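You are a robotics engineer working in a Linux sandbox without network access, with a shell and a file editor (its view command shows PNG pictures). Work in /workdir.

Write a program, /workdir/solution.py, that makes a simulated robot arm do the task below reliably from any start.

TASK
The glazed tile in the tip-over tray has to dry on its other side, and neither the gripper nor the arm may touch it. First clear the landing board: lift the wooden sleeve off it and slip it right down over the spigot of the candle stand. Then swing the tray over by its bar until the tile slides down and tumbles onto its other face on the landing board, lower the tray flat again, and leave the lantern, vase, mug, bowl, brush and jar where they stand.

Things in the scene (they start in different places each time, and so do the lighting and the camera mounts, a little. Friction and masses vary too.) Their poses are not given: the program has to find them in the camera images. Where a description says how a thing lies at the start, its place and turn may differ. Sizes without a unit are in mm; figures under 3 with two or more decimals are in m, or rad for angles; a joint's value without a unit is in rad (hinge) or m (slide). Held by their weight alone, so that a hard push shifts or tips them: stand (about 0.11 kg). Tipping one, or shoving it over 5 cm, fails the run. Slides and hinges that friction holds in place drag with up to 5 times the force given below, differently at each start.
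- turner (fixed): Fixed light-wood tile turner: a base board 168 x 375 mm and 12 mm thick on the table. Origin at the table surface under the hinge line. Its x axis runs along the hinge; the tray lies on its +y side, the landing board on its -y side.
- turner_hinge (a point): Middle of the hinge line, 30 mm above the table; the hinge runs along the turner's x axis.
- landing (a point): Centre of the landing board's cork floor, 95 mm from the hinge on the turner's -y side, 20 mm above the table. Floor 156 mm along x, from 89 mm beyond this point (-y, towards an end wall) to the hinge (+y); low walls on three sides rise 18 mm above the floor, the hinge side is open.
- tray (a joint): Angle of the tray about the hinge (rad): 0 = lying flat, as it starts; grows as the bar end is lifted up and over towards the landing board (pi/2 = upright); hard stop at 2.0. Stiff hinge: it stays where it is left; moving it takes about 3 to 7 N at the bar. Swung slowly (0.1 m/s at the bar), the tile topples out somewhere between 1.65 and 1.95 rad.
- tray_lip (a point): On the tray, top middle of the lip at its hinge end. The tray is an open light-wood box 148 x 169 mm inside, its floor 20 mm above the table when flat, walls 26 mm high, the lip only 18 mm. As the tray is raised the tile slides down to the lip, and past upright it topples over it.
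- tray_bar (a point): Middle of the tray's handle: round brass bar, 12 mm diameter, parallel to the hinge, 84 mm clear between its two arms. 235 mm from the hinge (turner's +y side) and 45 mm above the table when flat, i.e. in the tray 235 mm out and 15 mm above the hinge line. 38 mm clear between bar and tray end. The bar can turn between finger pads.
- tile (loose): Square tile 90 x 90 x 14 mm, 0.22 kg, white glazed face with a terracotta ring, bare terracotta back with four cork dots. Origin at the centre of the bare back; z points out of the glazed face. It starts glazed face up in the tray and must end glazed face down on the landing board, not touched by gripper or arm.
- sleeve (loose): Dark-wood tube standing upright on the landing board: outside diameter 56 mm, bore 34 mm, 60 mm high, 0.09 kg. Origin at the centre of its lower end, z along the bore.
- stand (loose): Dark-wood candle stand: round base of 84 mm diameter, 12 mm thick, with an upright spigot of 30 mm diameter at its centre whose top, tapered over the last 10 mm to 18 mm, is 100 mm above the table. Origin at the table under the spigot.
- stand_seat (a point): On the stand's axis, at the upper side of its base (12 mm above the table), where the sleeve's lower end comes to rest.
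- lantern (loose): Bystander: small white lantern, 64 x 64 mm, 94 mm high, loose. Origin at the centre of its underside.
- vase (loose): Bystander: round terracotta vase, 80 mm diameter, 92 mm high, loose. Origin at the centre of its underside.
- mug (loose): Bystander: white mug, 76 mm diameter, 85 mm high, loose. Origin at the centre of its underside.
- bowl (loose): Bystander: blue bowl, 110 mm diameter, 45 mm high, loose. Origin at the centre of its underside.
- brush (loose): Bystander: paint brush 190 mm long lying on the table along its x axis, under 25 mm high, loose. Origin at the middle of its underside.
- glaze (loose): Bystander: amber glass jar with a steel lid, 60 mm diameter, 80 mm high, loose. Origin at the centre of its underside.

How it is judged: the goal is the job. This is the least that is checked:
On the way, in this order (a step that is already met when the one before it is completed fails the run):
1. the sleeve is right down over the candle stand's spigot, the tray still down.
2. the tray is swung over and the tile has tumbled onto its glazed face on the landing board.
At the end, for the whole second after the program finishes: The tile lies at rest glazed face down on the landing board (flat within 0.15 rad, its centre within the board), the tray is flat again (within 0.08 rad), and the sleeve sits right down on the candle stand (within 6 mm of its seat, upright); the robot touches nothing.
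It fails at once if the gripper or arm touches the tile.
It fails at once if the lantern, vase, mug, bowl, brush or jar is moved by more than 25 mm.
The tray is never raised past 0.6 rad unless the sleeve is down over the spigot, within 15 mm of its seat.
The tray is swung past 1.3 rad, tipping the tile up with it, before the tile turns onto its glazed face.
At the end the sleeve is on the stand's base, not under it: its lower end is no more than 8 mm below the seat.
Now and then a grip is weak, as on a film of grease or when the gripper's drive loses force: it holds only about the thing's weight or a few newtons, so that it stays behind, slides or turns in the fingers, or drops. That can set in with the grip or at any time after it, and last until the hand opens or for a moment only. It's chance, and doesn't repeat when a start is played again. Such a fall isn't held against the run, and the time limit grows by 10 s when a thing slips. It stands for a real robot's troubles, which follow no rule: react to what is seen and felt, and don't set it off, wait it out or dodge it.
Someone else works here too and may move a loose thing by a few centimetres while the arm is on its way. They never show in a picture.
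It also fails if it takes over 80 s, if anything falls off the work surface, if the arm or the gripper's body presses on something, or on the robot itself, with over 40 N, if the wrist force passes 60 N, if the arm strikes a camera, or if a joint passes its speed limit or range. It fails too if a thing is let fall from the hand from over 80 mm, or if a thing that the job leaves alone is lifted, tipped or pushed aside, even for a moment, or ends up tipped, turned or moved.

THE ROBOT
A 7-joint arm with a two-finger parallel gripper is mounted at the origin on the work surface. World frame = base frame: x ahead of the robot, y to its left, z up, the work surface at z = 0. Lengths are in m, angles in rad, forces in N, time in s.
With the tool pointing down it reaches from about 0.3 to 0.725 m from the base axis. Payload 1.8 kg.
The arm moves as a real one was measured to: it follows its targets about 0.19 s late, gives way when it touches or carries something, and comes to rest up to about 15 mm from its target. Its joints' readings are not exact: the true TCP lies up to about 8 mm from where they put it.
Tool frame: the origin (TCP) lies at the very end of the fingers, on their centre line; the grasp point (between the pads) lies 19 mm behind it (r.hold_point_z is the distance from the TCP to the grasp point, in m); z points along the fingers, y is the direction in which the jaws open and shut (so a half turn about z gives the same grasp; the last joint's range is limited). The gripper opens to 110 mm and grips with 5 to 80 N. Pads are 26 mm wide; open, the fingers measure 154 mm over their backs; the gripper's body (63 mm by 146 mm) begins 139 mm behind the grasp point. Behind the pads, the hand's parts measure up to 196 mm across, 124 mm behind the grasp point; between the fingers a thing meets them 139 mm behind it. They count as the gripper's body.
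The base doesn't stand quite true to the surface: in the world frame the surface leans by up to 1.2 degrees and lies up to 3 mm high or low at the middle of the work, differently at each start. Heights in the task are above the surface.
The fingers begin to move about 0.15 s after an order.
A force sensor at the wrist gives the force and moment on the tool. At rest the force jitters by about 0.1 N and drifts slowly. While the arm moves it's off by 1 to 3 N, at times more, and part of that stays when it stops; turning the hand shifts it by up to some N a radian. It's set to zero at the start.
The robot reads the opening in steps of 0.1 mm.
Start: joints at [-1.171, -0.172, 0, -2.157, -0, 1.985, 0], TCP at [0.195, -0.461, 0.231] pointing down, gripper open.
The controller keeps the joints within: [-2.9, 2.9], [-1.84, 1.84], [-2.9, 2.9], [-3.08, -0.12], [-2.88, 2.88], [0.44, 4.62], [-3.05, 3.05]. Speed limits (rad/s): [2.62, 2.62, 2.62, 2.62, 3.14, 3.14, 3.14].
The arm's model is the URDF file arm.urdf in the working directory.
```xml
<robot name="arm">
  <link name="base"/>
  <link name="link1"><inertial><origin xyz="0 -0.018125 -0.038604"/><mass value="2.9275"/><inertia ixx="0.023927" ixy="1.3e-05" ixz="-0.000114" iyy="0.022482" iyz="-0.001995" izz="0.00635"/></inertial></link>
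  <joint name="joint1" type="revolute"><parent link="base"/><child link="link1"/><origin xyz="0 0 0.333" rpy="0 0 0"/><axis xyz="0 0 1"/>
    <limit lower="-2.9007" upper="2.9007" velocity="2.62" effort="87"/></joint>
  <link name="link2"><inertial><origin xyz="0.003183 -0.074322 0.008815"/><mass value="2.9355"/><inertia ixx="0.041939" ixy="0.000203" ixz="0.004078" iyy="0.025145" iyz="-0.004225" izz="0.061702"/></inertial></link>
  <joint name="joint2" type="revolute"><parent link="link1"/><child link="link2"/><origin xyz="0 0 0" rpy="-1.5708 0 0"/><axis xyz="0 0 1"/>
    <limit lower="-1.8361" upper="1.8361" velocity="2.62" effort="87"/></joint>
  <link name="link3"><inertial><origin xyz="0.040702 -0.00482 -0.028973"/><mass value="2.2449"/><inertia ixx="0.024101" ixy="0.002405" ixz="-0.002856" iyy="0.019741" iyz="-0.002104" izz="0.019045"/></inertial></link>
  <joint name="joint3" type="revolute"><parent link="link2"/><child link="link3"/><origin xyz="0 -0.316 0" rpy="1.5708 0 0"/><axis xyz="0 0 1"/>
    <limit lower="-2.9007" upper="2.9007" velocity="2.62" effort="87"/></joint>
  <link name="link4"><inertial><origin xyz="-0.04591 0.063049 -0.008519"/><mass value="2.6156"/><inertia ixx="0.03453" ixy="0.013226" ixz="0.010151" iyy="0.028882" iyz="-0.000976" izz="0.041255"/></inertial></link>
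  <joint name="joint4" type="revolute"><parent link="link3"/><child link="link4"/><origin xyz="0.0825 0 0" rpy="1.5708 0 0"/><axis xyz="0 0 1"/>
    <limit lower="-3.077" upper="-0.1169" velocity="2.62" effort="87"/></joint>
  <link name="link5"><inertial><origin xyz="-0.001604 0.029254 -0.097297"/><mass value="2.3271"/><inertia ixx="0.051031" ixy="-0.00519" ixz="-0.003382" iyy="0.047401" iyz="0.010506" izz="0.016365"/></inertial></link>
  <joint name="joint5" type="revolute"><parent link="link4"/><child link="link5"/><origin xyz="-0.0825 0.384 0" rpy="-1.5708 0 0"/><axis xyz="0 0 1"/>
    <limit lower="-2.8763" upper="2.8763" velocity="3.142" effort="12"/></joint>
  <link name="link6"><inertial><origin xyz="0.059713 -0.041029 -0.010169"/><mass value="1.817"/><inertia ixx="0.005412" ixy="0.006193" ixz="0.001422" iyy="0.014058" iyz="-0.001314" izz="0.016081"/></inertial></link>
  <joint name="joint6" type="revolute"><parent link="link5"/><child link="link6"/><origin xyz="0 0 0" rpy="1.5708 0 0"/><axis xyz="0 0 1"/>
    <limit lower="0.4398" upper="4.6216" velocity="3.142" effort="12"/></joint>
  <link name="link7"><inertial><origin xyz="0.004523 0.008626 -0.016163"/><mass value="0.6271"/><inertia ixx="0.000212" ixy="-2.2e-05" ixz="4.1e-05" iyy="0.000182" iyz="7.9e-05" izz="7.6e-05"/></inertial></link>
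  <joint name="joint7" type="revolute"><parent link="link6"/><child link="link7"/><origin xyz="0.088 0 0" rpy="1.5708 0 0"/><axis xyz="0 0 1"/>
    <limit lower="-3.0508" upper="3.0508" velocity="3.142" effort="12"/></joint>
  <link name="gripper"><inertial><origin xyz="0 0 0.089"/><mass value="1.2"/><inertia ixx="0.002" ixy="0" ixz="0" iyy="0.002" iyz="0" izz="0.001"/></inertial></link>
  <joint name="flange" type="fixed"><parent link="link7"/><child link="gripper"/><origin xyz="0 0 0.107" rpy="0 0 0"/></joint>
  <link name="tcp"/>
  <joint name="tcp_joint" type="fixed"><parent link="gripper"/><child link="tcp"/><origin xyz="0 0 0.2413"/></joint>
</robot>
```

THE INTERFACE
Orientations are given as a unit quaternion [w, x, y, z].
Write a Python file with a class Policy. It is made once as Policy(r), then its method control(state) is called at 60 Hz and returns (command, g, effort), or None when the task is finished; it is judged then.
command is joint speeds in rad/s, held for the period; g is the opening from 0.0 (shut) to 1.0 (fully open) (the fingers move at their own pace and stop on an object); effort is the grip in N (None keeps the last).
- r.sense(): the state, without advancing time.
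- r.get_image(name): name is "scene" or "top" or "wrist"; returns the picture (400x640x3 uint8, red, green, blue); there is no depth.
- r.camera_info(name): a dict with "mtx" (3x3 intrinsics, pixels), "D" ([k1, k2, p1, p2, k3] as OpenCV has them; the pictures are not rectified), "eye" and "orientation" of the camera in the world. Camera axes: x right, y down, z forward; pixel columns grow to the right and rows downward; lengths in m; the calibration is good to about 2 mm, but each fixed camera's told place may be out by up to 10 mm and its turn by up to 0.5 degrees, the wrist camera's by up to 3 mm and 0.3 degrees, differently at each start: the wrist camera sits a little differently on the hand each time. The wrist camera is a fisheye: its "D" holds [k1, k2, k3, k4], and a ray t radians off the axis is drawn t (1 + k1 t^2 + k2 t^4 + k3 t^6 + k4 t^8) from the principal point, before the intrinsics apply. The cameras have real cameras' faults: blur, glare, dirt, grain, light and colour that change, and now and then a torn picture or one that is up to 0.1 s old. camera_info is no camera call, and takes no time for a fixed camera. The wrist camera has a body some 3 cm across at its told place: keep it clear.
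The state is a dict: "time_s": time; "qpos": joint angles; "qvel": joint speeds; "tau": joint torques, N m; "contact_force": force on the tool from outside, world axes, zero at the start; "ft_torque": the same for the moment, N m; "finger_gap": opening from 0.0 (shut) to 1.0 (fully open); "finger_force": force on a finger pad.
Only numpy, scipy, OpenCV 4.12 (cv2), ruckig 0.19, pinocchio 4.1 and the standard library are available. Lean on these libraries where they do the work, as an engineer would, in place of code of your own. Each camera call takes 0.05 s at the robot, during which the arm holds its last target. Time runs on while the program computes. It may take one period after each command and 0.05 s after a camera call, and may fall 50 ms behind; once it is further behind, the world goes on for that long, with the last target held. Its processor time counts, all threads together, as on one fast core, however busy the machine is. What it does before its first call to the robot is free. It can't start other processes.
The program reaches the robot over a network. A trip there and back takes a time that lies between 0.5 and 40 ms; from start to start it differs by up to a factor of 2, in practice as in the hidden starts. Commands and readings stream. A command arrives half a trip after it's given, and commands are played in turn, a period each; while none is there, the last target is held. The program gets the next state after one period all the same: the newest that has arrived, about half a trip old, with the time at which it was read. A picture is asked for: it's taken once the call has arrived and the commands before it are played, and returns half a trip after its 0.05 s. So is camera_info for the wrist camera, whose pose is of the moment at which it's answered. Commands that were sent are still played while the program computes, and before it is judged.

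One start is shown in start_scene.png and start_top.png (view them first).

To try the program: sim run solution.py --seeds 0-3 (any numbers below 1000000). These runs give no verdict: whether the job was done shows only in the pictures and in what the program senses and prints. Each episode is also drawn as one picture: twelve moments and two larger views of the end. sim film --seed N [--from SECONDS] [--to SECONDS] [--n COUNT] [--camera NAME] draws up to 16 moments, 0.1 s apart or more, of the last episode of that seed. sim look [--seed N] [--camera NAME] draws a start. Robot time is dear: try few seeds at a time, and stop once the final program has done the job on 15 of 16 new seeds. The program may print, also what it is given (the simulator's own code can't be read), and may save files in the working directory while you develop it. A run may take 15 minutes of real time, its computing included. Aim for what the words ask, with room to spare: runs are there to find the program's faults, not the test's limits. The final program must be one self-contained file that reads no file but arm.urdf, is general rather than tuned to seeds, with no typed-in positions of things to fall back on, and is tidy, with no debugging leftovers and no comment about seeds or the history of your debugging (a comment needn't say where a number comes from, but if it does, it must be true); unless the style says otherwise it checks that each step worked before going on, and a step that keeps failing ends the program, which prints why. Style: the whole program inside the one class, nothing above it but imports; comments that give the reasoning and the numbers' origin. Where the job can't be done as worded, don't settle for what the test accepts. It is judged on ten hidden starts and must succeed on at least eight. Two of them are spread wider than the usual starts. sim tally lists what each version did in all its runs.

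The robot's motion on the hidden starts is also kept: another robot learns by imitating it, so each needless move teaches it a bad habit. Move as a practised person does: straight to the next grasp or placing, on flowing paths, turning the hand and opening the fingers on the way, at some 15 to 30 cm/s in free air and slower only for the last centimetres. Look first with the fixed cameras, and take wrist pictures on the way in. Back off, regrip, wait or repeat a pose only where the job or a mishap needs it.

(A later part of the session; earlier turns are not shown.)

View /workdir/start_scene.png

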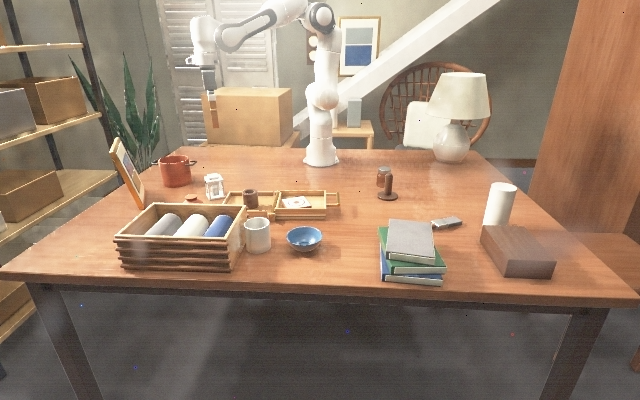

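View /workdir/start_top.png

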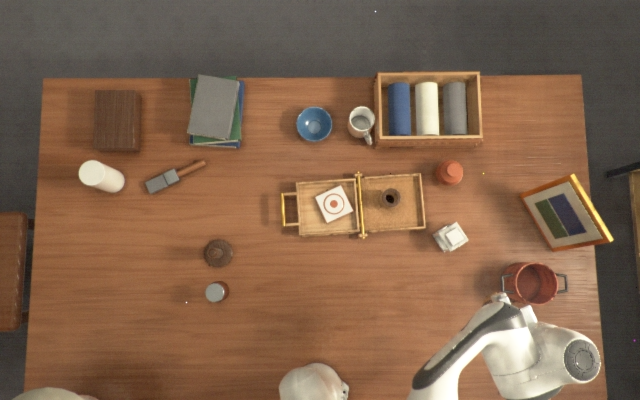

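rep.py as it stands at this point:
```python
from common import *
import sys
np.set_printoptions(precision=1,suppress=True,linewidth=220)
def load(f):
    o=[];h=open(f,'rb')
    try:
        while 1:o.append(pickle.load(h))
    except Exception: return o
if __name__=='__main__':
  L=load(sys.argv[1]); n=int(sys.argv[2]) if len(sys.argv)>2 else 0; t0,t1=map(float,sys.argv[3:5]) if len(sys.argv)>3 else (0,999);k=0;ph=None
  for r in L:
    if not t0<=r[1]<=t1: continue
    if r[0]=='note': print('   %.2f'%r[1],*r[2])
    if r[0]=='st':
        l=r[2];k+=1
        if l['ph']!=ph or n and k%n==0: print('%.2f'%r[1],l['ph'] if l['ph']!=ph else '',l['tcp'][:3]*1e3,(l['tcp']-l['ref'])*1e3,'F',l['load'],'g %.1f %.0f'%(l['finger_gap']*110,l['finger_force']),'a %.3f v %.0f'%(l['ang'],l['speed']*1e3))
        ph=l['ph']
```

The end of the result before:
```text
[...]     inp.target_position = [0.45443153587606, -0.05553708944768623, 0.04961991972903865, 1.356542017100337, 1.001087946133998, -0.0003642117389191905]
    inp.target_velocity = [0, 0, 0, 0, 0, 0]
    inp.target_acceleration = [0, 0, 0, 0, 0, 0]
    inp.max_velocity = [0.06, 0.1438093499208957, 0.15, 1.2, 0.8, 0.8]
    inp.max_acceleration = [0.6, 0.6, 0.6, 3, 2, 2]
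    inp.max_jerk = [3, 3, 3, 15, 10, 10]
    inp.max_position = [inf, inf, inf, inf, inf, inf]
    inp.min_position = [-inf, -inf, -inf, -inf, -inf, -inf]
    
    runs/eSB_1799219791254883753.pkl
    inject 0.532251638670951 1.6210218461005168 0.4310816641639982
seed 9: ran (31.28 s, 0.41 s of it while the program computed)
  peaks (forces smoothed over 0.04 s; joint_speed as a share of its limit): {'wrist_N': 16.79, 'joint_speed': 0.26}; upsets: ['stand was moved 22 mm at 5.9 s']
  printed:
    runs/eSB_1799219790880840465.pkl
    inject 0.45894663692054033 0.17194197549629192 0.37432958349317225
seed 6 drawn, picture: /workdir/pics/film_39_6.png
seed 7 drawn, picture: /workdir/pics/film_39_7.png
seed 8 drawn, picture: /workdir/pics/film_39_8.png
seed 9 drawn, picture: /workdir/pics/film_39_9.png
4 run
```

```bash
cd /workdir; wc solution.py; grep -o "    def [a-z_]*" solution.py | sort | uniq -d; for f in runs/eSB_*; do echo $f; python rep.py $f 0 5 50 | grep -v -e ' held ' -e ' stand ' -e ' turner ' | sed 's/seat_sleeve\///; s/tip_tile\///; s/\] \[.*\] F/] F/' | cut -c1-150 | head -75; done
```

```text
 1085  7542 64926 solution.py
runs/eSB_1799219790711144286.pkl
5.00 pick_sleeve/grip [608.4 -16.7  48.3] F [0. 0. 0.] g 84.0 0 a 0.000 v 36
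5.18 carry_sleeve [608.9 -17.6  47.4] F [ 0.  -0.2 -0. ] g 53.8 31 a 0.000 v 5
   7.21 INJECT drop
7.64 recover_sleeve/release [474.2 279.2 159.3] F [ 0.2 -0.3 -0.4] g 33.8 0 a 0.000 v 224
8.04 recover_sleeve [460.7 331.4 158. ] F [-0.   0.3  0. ] g 78.1 0 a 0.000 v 103
   9.06 find ['L1.44', 'U0.90', 'U0.42', 'L0.31'] [404.0, 180.8, 32.1, -8.6, -89.6, -8.6]
9.06 lay_on_landing/pick_sleeve/approach [435.4 289.3 200.5] F [-0.3 -1.   0.3] g 84.0 0 a 0.000 v 24
   9.42 sleeve 1.556 1.0 [-143.8, 199.2, 27.5, -24.9, -87.5, -25.1]
   9.77 sleeve 1.136 1.0 [-145.3, 196.3, 27.6, -26.0, -87.3, -26.1]
   10.13 sleeve 1.267 1.0 [-148.4, 198.7, 27.6, -23.7, -87.5, -23.9]
   10.51 sleeve 1.368 1.0 [-146.9, 196.1, 27.2, -24.9, -86.1, -25.6]
   10.86 sleeve 1.578 1.0 [-145.4, 197.1, 27.4, -26.1, -86.0, -26.7]
   11.22 sleeve 1.5 1.0 [-144.8, 196.9, 27.7, -26.0, -86.2, -26.6]
   11.59 sleeve 1.524 1.0 [-145.1, 197.3, 28.5, -25.0, -86.6, -25.6]
12.03 lay_on_landing/pick_sleeve/grip [404.8 184.   32.4] F [ 0.7 -1.2 -1. ] g 84.0 0 a 0.000 v 84
12.29 lay_on_landing/put_on_landing [403.5 181.1  25.8] F [-0.   0.1 -0.2] g 57.5 30 a 0.000 v 2
14.54 lay_on_landing/put_on_landing/set_down [623.4 -29.5 157.4] F [ 0.4  2.2 -0.4] g 57.5 30 a 0.000 v 210
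16.21 lay_on_landing/put_on_landing/release [639.2 -42.7  45.1] F [-0.6  0.3 -0.3] g 57.5 30 a 0.000 v 10
   16.46 sleeve 1.367 1.0 [1.8, -94.0, 46.2, -68.3, -68.2, -70.4]
16.46 right_sleeve/pick_sleeve/approach [639.3 -42.6  44.3] F [-0.4  0.4  0.4] g 77.7 0 a 0.000 v 3
18.42 right_sleeve/pick_sleeve/grip [642.9 -37.8  43.9] F [ 2.  -3.3 -0.4] g 84.0 0 a 0.000 v 44
18.68 right_sleeve/stand_on_landing/put_on_landing [640.4 -34.5  39.3] F [-0.2  0.2 -0.2] g 56.2 28 a 0.000 v 12
21.32 right_sleeve/stand_on_landing/put_on_landing/set_down [643.2 -51.8  94.7] F [-0.1  0.1  1.5] g 56.2 28 a 0.000 v 9
21.80 right_sleeve/stand_on_landing/put_on_landing/release [644.3 -55.5  73.7] F [-0.9  0.3  5.5] g 56.2 29 a 0.000 v 76
   22.05 sleeve 0.006 0.453 [-16.4, -45.4, 75.0, -0.6, 0.1, 89.9]
22.05 pick_sleeve/approach [648.3 -57.1  76.6] F [-0.  -0.7  2.2] g 77.3 0 a 0.000 v 32
   22.42 sleeve 0.117 0.543 [-14.4, -64.2, 75.5, -0.6, 0.1, 89.9]
   22.77 sleeve 0.088 0.327 [-2.9, -70.6, 74.7, -0.6, 0.1, 89.9]
   23.12 sleeve 0.165 0.454 [-12.8, -78.1, 74.2, -0.6, 0.1, 89.9]
   23.47 sleeve 0.219 0.453 [-6.9, -85.2, 73.0, -0.6, 0.1, 89.9]
   23.82 sleeve 0.291 0.373 [-11.2, -93.7, 71.3, -0.6, 0.1, 89.9]
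   24.18 sleeve 0.173 0.39 [-12.5, -85.9, 72.6, -0.6, 0.1, 89.9]
   24.54 sleeve 0.275 0.459 [-11.8, -96.2, 71.8, -0.6, 0.1, 89.9]
25.24 pick_sleeve/grip [632.3 -45.8  70.6] F [ 0.   0.7 -1.6] g 84.0 0 a 0.000 v 54
25.51 carry_sleeve [632.3 -49.9  69.5] F [-0.1 -0.  -0.6] g 52.3 32 a 0.000 v 12
runs/eSB_1799219790880840465.pkl
5.00 carry_sleeve [ 495.3 -130.   158.8] F [ 0.1  1.1 -0.8] g 53.5 30 a 0.000 v 234
   5.50 INJECT drop
5.97 recover_sleeve/release [ 481.1 -351.5  162. ] F [0.2 0.8 0.5] g 33.8 0 a 0.000 v 219
6.37 recover_sleeve [ 473.7 -432.9  161.1] F [ 0.  -1.   0.2] g 78.1 0 a 0.000 v 111
   7.65 find ['U1.31', 'L1.13', 'L0.38', 'U0.36'] [585.1, -307.0, 35.5, -0.4, 0.1, 10.7]
7.65 pick_sleeve/approach [ 449.5 -321.6  200.4] F [-0.5  0.8  0.2] g 84.0 0 a 0.000 v 24
   8.01 sleeve 0.342 0.707 [27.3, -332.7, 32.3, -0.0, 0.2, -0.0]
   8.36 sleeve 0.337 0.667 [28.6, -332.0, 30.7, -0.0, 0.2, -0.0]
   8.72 sleeve 0.285 0.619 [33.3, -331.7, 31.9, -0.0, 0.2, -0.0]
   9.10 sleeve 0.419 0.755 [29.2, -329.3, 29.1, -0.0, 0.2, -0.0]
9.65 pick_sleeve/grip [ 586.5 -304.2   32.4] F [-0.3 -0.3 -0.3] g 84.0 0 a 0.000 v 93
9.92 carry_sleeve [ 586.5 -302.5   25.5] F [0.3 0.  0.6] g 52.9 35 a 0.000 v 20
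12.19 lower_sleeve [ 442.4 -452.4  154.3] F [-0.5 -0.5 -1. ] g 52.9 30 a 0.000 v 52
14.36 lower_sleeve/release [ 445.5 -452.9   40.1] F [0.2 2.  6.3] g 53.0 30 a 0.000 v 34
14.57 take_bar/approach [ 446.5 -453.4   40.4] F [0.5 0.5 1.5] g 63.9 0 a 0.000 v 3
19.34 take_bar/grip [452.9 250.5  28.4] F [ 0.9 -0.8 -0.1] g 38.0 0 a 0.000 v 91
19.62 swing_until_done/swing [452.7 253.1  21. ] F [ 1.6  0.4 -3.6] g 8.5 50 a 0.000 v 24
   20.26 INJECT up
20.44 swing_until_done/release [457.6 234.6 100.5] F [ 0.2  3.2 -6. ] g 13.2 1 a 0.334 v 223
   20.62 tray 0.371 0.661 0.315 [496.3, 20.3, 33.4, 18.1, 1.8, 10.3]
20.62 swing_until_done/take_bar/approach [464.8 226.1 130.5] F [ 0.9 -0.7  4.2] g 31.2 0 a 0.315 v 52
20.80 swing_until_done/take_bar/grip [455.8 236.3  98.7] F [-1.1  1.3 -4.5] g 37.8 0 a 0.315 v 237
21.08 swing_until_done/swing [453.6 234.   86. ] F [-2.3  0.5 -1.3] g 8.5 50 a 0.315 v 53
   25.57 tile 0.74
   26.53 INJECT down
26.72 swing_until_done/release [451.8 243.   71.8] F [ 0.5 -2.4  2.9] g 13.3 0 a 0.255 v 143
   26.90 tray 0.465 0.667 0.186 [497.5, 14.0, 35.2, 9.9, 1.2, 10.5]
26.90 swing_until_done/take_bar/approach [447.5 249.1  56.7] F [-0.4  1.1 -0.4] g 31.2 0 a 0.186 v 33
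27.33 swing_until_done/take_bar/grip [456.  238.8  71. ] F [ 0.5 -1.   2.7] g 38.0 0 a 0.186 v 56
27.62 swing_until_done/swing [454.1 242.8  64.5] F [ 1.5  0.1 -2.5] g 8.6 50 a 0.186 v 38
28.85 leave_tray/release [451.8 252.6   8.4] F [-4.1 -1.5 14.8] g 8.5 50 a -0.055 v 13
29.10 leave_tray [451.8 252.6   8.9] F [-0.3 -0.4  1.2] g 30.4 0 a -0.055 v 2
   29.93 tray 0.499 0.652 -0.04 [497.1, 17.2, 34.7, -2.9, -0.0, 10.6]
29.93  [453.4 252.8  72.9] F [-0.  -0.2  1.8] g 38.0 0 a -0.040 v 17
runs/eSB_1799219791254883753.pkl
5.03 carry_sleeve [499.5 -77.3 160.8] F [-0.7  1.4 -0.6] g 53.9 30 a 0.000 v 243
   5.45 INJECT drop
5.88 recover_sleeve/release [ 563.9 -243.1  166.8] F [-0.2  0.1 -0. ] g 37.0 0 a 0.000 v 178
6.28 recover_sleeve [ 583.  -272.9  163.4] F [-0.2  0.2  0.2] g 78.3 0 a 0.000 v 65
   7.29 find ['L1.15', 'U0.72', 'L0.26', 'U0.24'] [500.9, -181.4, 32.5, 126.1, -4.3, 124.3]
7.29 lay_on_landing/pick_sleeve/approach [ 520.9 -231.7  200.8] F [-1.   0.6 -0.4] g 84.0 0 a 0.000 v 21
   7.66 sleeve 1.133 1.0 [72.1, -227.5, 28.1, -126.8, -0.7, -125.5]
   8.03 sleeve 1.24 1.0 [72.3, -231.2, 28.0, -122.9, -9.8, -120.6]
   8.38 sleeve 1.204 1.0 [71.5, -227.1, 28.3, -123.0, -9.3, -120.9]
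   8.74 sleeve 1.042 1.0 [71.4, -223.6, 28.5, -123.5, -8.0, -121.8]
   9.11 sleeve 0.837 1.0 [70.4, -220.8, 28.4, -128.0, -0.8, -124.4]
   9.47 sleeve 0.797 1.0 [70.7, -221.2, 28.3, -127.6, -1.3, -124.0]
   9.84 sleeve 0.751 1.0 [70.6, -221.4, 28.2, -128.2, -0.2, -124.6]
10.35 lay_on_landing/pick_sleeve/grip [ 501.6 -176.7   33.3] F [ 0.6  0.7 -0.4] g 84.0 0 a 0.000 v 91
10.60 recover_sleeve/release [ 500.6 -173.7   26. ] F [-0.6  0.1 -0.2] g 61.1 30 a 0.000 v 11
   10.83 sleeve 0.401 0.0 [74.0, -250.2, 28.6, -123.4, -10.8, -119.2]
10.83 recover_sleeve [ 500.6 -174.7   26.2] F [-0.5 -0.2 -0.2] g 77.1 0 a 0.000 v 11
   12.45 find ['L0.80', 'U0.50', 'L0.26', 'L0.24'] [500.8, -176.1, 32.5, 121.9, -10.7, 122.2]
   12.45 seat 0.143 0.413 [3.5, 13.7, 42.4, 0.2, -0.1, -0.0]
   14.21 find ['L0.99', 'U0.67', 'L0.41', 'U0.35'] [497.2, -190.0, 32.8, -75.8, -65.6, -75.2]
14.21 lay_on_landing/pick_sleeve/approach [ 475.4 -304.   299.7] F [-0.6 -1.1  0.1] g 84.0 0 a 0.000 v 25
   14.57 sleeve 0.963 1.0 [69.5, -236.2, 28.1, -68.2, -69.2, -69.0]
   14.92 sleeve 1.061 1.0 [69.9, -232.6, 28.3, -61.4, -73.8, -61.8]
   15.27 sleeve 1.094 1.0 [67.9, -232.1, 28.4, -61.3, -73.5, -62.0]
   15.63 sleeve 0.967 1.0 [64.8, -231.3, 28.6, -64.8, -71.4, -65.6]
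   15.98 sleeve 0.967 1.0 [64.0, -229.4, 28.7, -67.0, -69.0, -68.8]
   16.34 sleeve 0.956 1.0 [64.7, -229.2, 28.7, -66.9, -68.1, -69.6]
   16.69 sleeve 0.859 1.0 [62.5, -228.3, 28.6, -63.0, -70.2, -66.1]
   17.06 sleeve 0.768 1.0 [61.2, -227.2, 27.5, -65.1, -69.2, -67.7]
   17.41 sleeve 0.659 0.0 [61.1, -226.6, 27.3, -64.6, -69.5, -67.3]
   17.77 sleeve 0.789 1.0 [61.2, -227.2, 26.9, -65.7, -68.3, -68.8]
   18.21 sleeve 0.671 0.0 [61.8, -226.6, 26.8, -65.9, -67.4, -69.8]
18.21 recover_sleeve [ 491.8 -185.3   38.8] F [-2.2 -1.1  8. ] g 83.9 5 a 0.000 v 2
   19.79 find ['L0.82', 'U0.54', 'U0.27', 'U0.25'] [498.7, -176.5, 32.4, -126.4, -2.6, -125.7]
   19.79 seat 0.237 0.404 [-0.1, 15.1, 42.7, 0.3, 0.0, 0.0]
   21.59 find ['L0.76', 'U0.54', 'U0.46', 'L0.45'] [493.0, -172.9, 32.5, -123.3, -9.4, -122.2]
   21.59 seat 0.145 0.41 [-8.2, 12.3, 41.5, 0.0, 0.1, -0.0]
   23.15 find ['L1.08', 'U0.75', 'U0.35', 'L0.35'] [500.0, -176.0, 32.5, 122.0, -11.9, 120.9]
23.15 lay_on_landing/pick_sleeve/approach [ 555.9 -193.8  297.2] F [ 0.8  5.  -0.7] g 84.0 0 a 0.000 v 27
   23.51 sleeve 1.073 1.0 [71.3, -230.9, 28.1, -125.6, -3.9, -123.9]
   23.86 sleeve 1.058 1.0 [71.3, -228.9, 28.3, -128.1, 1.6, -126.2]
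   24.21 sleeve 1.008 1.0 [71.2, -227.7, 28.4, -125.5, -5.4, -122.6]
   24.56 sleeve 0.91 1.0 [68.9, -221.5, 28.5, -128.2, -1.9, -123.1]
   24.91 sleeve 0.474 0.0 [69.8, -222.0, 28.7, -129.3, 0.2, -123.7]
   25.27 sleeve 0.799 1.0 [69.2, -223.7, 28.3, -127.2, -4.1, -121.8]
   25.62 sleeve 0.853 1.0 [59.5, -199.3, 28.0, -120.0, -16.6, -116.2]
   25.98 sleeve 0.687 0.0 [65.3, -195.2, 28.1, -126.6, -3.4, -123.2]
   26.33 sleeve 0.674 0.0 [64.1, -196.0, 28.2, -126.0, -4.3, -122.9]
   26.68 sleeve 0.96 1.0 [60.9, -198.3, 28.0, -120.4, -14.2, -118.4]
   27.03 sleeve 1.055 1.0 [70.7, -231.2, 27.4, -121.9, -11.6, -119.7]
   27.40 sleeve 0.692 0.0 [66.1, -220.3, 27.5, -120.5, -14.1, -118.2]
27.82 lay_on_landing/pick_sleeve/grip [ 499.5 -181.1   31.2] F [-0.1 -0.4 -1.3] g 84.0 0 a 0.000 v 76
28.08 lay_on_landing/put_on_landing [ 498.8 -184.1   25.6] F [-0.2 -0.1  0.4] g 57.5 30 a 0.000 v 12
30.62 lay_on_landing/put_on_landing/set_down [463.6 -49.5 154. ] F [-1.2 -4.8 -1.3] g 57.5 30 a 0.000 v 86
31.70 lay_on_landing/put_on_landing/release [459.4 -35.2  45.1] F [-1.3 -0.   5.3] g 57.5 30 a 0.000 v 33
   31.95 sleeve 1.712 1.0 [1.2, -95.6, 47.2, 69.3, -71.3, 67.2]
31.95 right_sleeve/pick_sleeve/approach [460.4 -35.3  45.6] F [-0.3  0.   1.1] g 77.8 0 a 0.000 v 8
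34.12 right_sleeve/pick_sleeve/grip [464.1 -29.4  42.7] F [1.4 2.  2.3] g 84.0 0 a 0.000 v 231
34.38 right_sleeve/stand_on_landing/put_on_landing [466.7 -36.6  28.8] F [ 0.3  0.5 -1.4] g 56.8 30 a 0.000 v 80
runs/eSB_1799219791570065370.pkl
5.00 carry_sleeve [526.3  16.3 148.5] F [0.1 0.4 0.9] g 53.9 30 a 0.000 v 93
   5.67 INJECT drop
6.08 recover_sleeve/release [ 493.6 -199.6  154.2] F [0.  0.  0.1] g 33.8 0 a 0.000 v 259
6.48 recover_sleeve [ 484.6 -286.4  153. ] F [-0.1 -1.   0.6] g 78.1 0 a 0.000 v 113
   7.82 find ['U0.92', 'L0.90', 'L0.73', 'L0.58'] [494.6, -200.8, 30.7, 0.5, -0.6, -10.9]
7.82 pick_sleeve/approach [ 454.3 -183.5  200.4] F [-0.1  0.9  0.1] g 84.0 0 a 0.000 v 25
   8.18 sleeve 0.169 0.329 [9.0, -318.6, 28.6, -0.1, -0.1, 0.0]
   8.53 sleeve 0.196 0.371 [6.5, -318.5, 28.8, -0.0, -0.1, 0.0]
   8.88 sleeve 0.202 0.485 [10.0, -318.4, 26.5, -0.1, -0.1, 0.0]
   9.23 sleeve 0.186 0.357 [10.3, -316.5, 25.8, -0.0, -0.1, 0.0]
   9.60 sleeve 0.181 0.357 [10.2, -316.2, 25.9, -0.0, -0.1, 0.0]
   9.97 sleeve 0.177 0.378 [10.5, -316.5, 25.9, -0.0, -0.1, 0.0]
   10.32 sleeve 0.186 0.347 [10.1, -316.0, 25.6, -0.0, -0.1, 0.0]
   10.67 sleeve 0.181 0.347 [10.3, -316.1, 25.7, -0.0, -0.1, 0.0]
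   11.03 sleeve 0.179 0.347 [10.2, -316.1, 25.8, -0.0, -0.1, 0.0]
   11.09 sleeve 0.186 0.337 [10.5, -316.2, 25.9, -0.0, -0.1, 0.0]
11.09 recover_sleeve [ 496.1 -198.7  107.9] F [ 0. -0. -0.] g 84.0 0 a 0.000 v 0
   12.41 find ['L0.87', 'U0.78', 'L0.73', 'U0.60'] [500.9, -197.3, 29.4, -121.1, -11.8, -121.8]
12.41 lay_on_landing/pick_sleeve/approach [ 455.6 -185.7  199.8] F [-0.9  0.1 -0.3] g 84.0 0 a 0.000 v 27
   12.77 sleeve 0.857 1.0 [4.5, -320.4, 27.9, -114.8, -23.8, -114.7]
   13.13 sleeve 0.665 0.0 [4.7, -318.6, 27.8, -114.4, -24.1, -114.7]
   13.48 sleeve 0.715 0.0 [14.7, -312.4, 27.8, -115.4, -22.2, -115.9]
   13.85 sleeve 0.626 0.0 [11.5, -312.7, 27.8, -115.5, -23.5, -114.6]
   14.22 sleeve 0.499 0.0 [10.9, -311.7, 27.8, -114.4, -24.4, -114.3]
   14.59 sleeve 0.481 0.0 [17.0, -324.2, 27.5, -124.5, -7.0, -124.4]
   14.94 sleeve 0.526 0.0 [18.1, -326.4, 27.6, -124.8, -6.3, -124.9]
   15.29 sleeve 0.531 0.0 [17.0, -326.3, 27.7, -123.3, -9.1, -123.5]
   15.36 sleeve 0.514 0.0 [16.6, -326.3, 27.6, -122.5, -10.8, -122.5]
15.36 recover_sleeve [ 491.2 -199.6  109.5] F [0. 0. 0.] g 84.0 0 a 0.000 v 1
   16.68 find ['L0.90', 'U0.89', 'L0.53', 'L0.37'] [499.0, -197.6, 29.2, -120.5, -12.6, -121.6]
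16.68 lay_on_landing/pick_sleeve/approach [ 481.7 -159.3  200.3] F [0.4 1.3 0.1] g 84.0 0 a 0.000 v 27
   17.04 sleeve 0.931 1.0 [12.6, -317.0, 27.5, -116.4, -21.9, -115.6]
   17.39 sleeve 0.782 1.0 [11.8, -316.3, 27.4, -115.2, -23.7, -114.6]
   17.75 sleeve 0.566 0.0 [18.4, -354.6, 27.5, -112.1, -27.9, -111.8]
   18.10 sleeve 0.501 0.0 [18.2, -355.8, 27.5, -111.6, -29.0, -110.9]
18.58 lay_on_landing/pick_sleeve/grip [ 497.  -194.6   27.7] F [-0.2  0.7 -2.1] g 84.0 0 a 0.000 v 81
19.40 recover_sleeve/release [ 499.5 -197.9   24.2] F [-0.  -0.1  0. ] g 0.4 0 a 0.000 v 1
   19.80 sleeve 0.518 0.0 [18.8, -328.0, 27.4, -117.5, -20.3, -116.7]
19.80 recover_sleeve [ 498.7 -197.6   24.5] F [-0.2  0.  -0. ] g 77.8 0 a 0.000 v 1
   21.43 find ['L1.03', 'U1.00', 'L0.64', 'L0.56'] [499.3, -198.6, 29.0, -121.8, -10.2, -122.8]
21.43 lay_on_landing/pick_sleeve/approach [ 490.  -156.5  200.1] F [ 0.   1.1 -0.1] g 84.0 0 a 0.000 v 24
   21.79 sleeve 0.999 1.0 [13.0, -317.3, 27.3, -116.8, -21.2, -116.2]
   22.14 sleeve 0.813 1.0 [13.4, -314.7, 27.2, -117.3, -21.5, -115.5]
   22.49 sleeve 0.66 0.0 [13.3, -312.8, 27.1, -117.0, -22.1, -115.1]
   22.84 sleeve 0.469 0.0 [21.5, -362.5, 27.3, -114.3, -25.8, -112.9]
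23.32 lay_on_landing/pick_sleeve/grip [ 499.1 -193.9   28.2] F [-0.   0.6 -2.2] g 84.0 0 a 0.000 v 79
24.12 recover_sleeve/release [ 500.8 -196.8   24. ] F [ 0.2 -0.1  0.2] g 0.4 0 a 0.000 v 0
   24.52 sleeve 0.523 0.0 [23.7, -329.9, 27.2, -125.0, -8.4, -122.7]
24.52 recover_sleeve [ 500.7 -196.8   24.3] F [ 0.1 -0.1  0.2] g 77.8 0 a 0.000 v 1
   26.15 find ['L1.11', 'U0.96', 'L0.72', 'L0.49'] [500.1, -198.3, 29.1, -123.0, -9.1, -122.9]
26.15 lay_on_landing/pick_sleeve/approach [ 493.2 -154.8  200.2] F [0.4 0.8 0. ] g 84.0 0 a 0.000 v 21
   26.51 sleeve 1.092 1.0 [14.0, -317.2, 27.3, -117.8, -20.6, -116.2]
   26.86 sleeve 0.9 1.0 [13.6, -314.7, 27.2, -116.1, -22.5, -115.2]
   27.21 sleeve 0.523 0.0 [19.2, -355.8, 27.2, -113.1, -27.1, -112.1]
   27.56 sleeve 0.544 0.0 [12.5, -311.4, 27.1, -117.9, -20.2, -116.4]
28.01 lay_on_landing/pick_sleeve/grip [ 499.2 -193.9   28.9] F [ 0.6 -0.7 -2.4] g 84.0 0 a 0.000 v 85
28.81 recover_sleeve/release [ 501. -197.   24.] F [0.3 0.2 0.1] g 0.4 0 a 0.000 v 1
   29.21 sleeve 0.531 0.0 [24.2, -329.8, 27.2, -125.4, -7.0, -123.7]
29.21 recover_sleeve [ 500.8 -197.    24.2] F [0.4 0.1 0.1] g 77.8 0 a 0.000 v 1
   30.82 find ['L1.07', 'U0.92', 'L0.86', 'L0.56'] [500.6, -198.2, 29.1, -122.2, -10.4, -122.3]
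30.82 lay_on_landing/pick_sleeve/approach [ 492.7 -155.1  200.2] F [0.3 0.8 0.1] g 84.0 0 a 0.000 v 29
   31.19 sleeve 1.061 1.0 [13.9, -316.9, 27.3, -117.8, -21.1, -115.5]
   31.56 sleeve 0.88 1.0 [12.8, -315.1, 27.2, -117.0, -23.2, -113.8]
   31.91 sleeve 0.554 0.0 [17.7, -354.1, 27.2, -113.1, -29.2, -110.1]
   32.27 sleeve 0.617 0.0 [-2.9, -317.4, 27.2, -116.1, -24.9, -112.7]
32.71 lay_on_landing/pick_sleeve/grip [ 498.7 -194.    28.8] F [-0.5  0.1 -1.5] g 84.0 0 a 0.000 v 83
33.51 recover_sleeve/release [ 500.1 -197.2   24.1] F [0.4 0.2 0.4] g 0.4 0 a 0.000 v 1
   33.91 sleeve 0.535 0.0 [23.6, -330.3, 27.1, -126.1, -8.6, -121.6]
33.91 recover_sleeve [ 500.  -197.1   24.2] F [0.3 0.2 0.3] g 77.8 0 a 0.000 v 0
   35.52 find ['L1.07', 'U0.93', 'L0.58', 'L0.35'] [500.4, -198.3, 29.1, -122.5, -9.7, -122.7]
35.52 lay_on_landing/pick_sleeve/approach [ 491.6 -155.2  200.2] F [ 0.2  1.1 -0. ] g 84.0 0 a 0.000 v 29
   35.89 sleeve 1.119 1.0 [13.5, -316.9, 27.3, -117.2, -21.6, -115.5]
   36.24 sleeve 0.828 1.0 [13.7, -315.2, 27.2, -118.2, -21.0, -115.4]
   36.60 sleeve 0.745 0.0 [13.7, -312.6, 27.2, -116.6, -22.7, -114.6]
   36.95 sleeve 0.552 0.0 [11.6, -312.1, 27.2, -117.3, -22.4, -114.6]
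```

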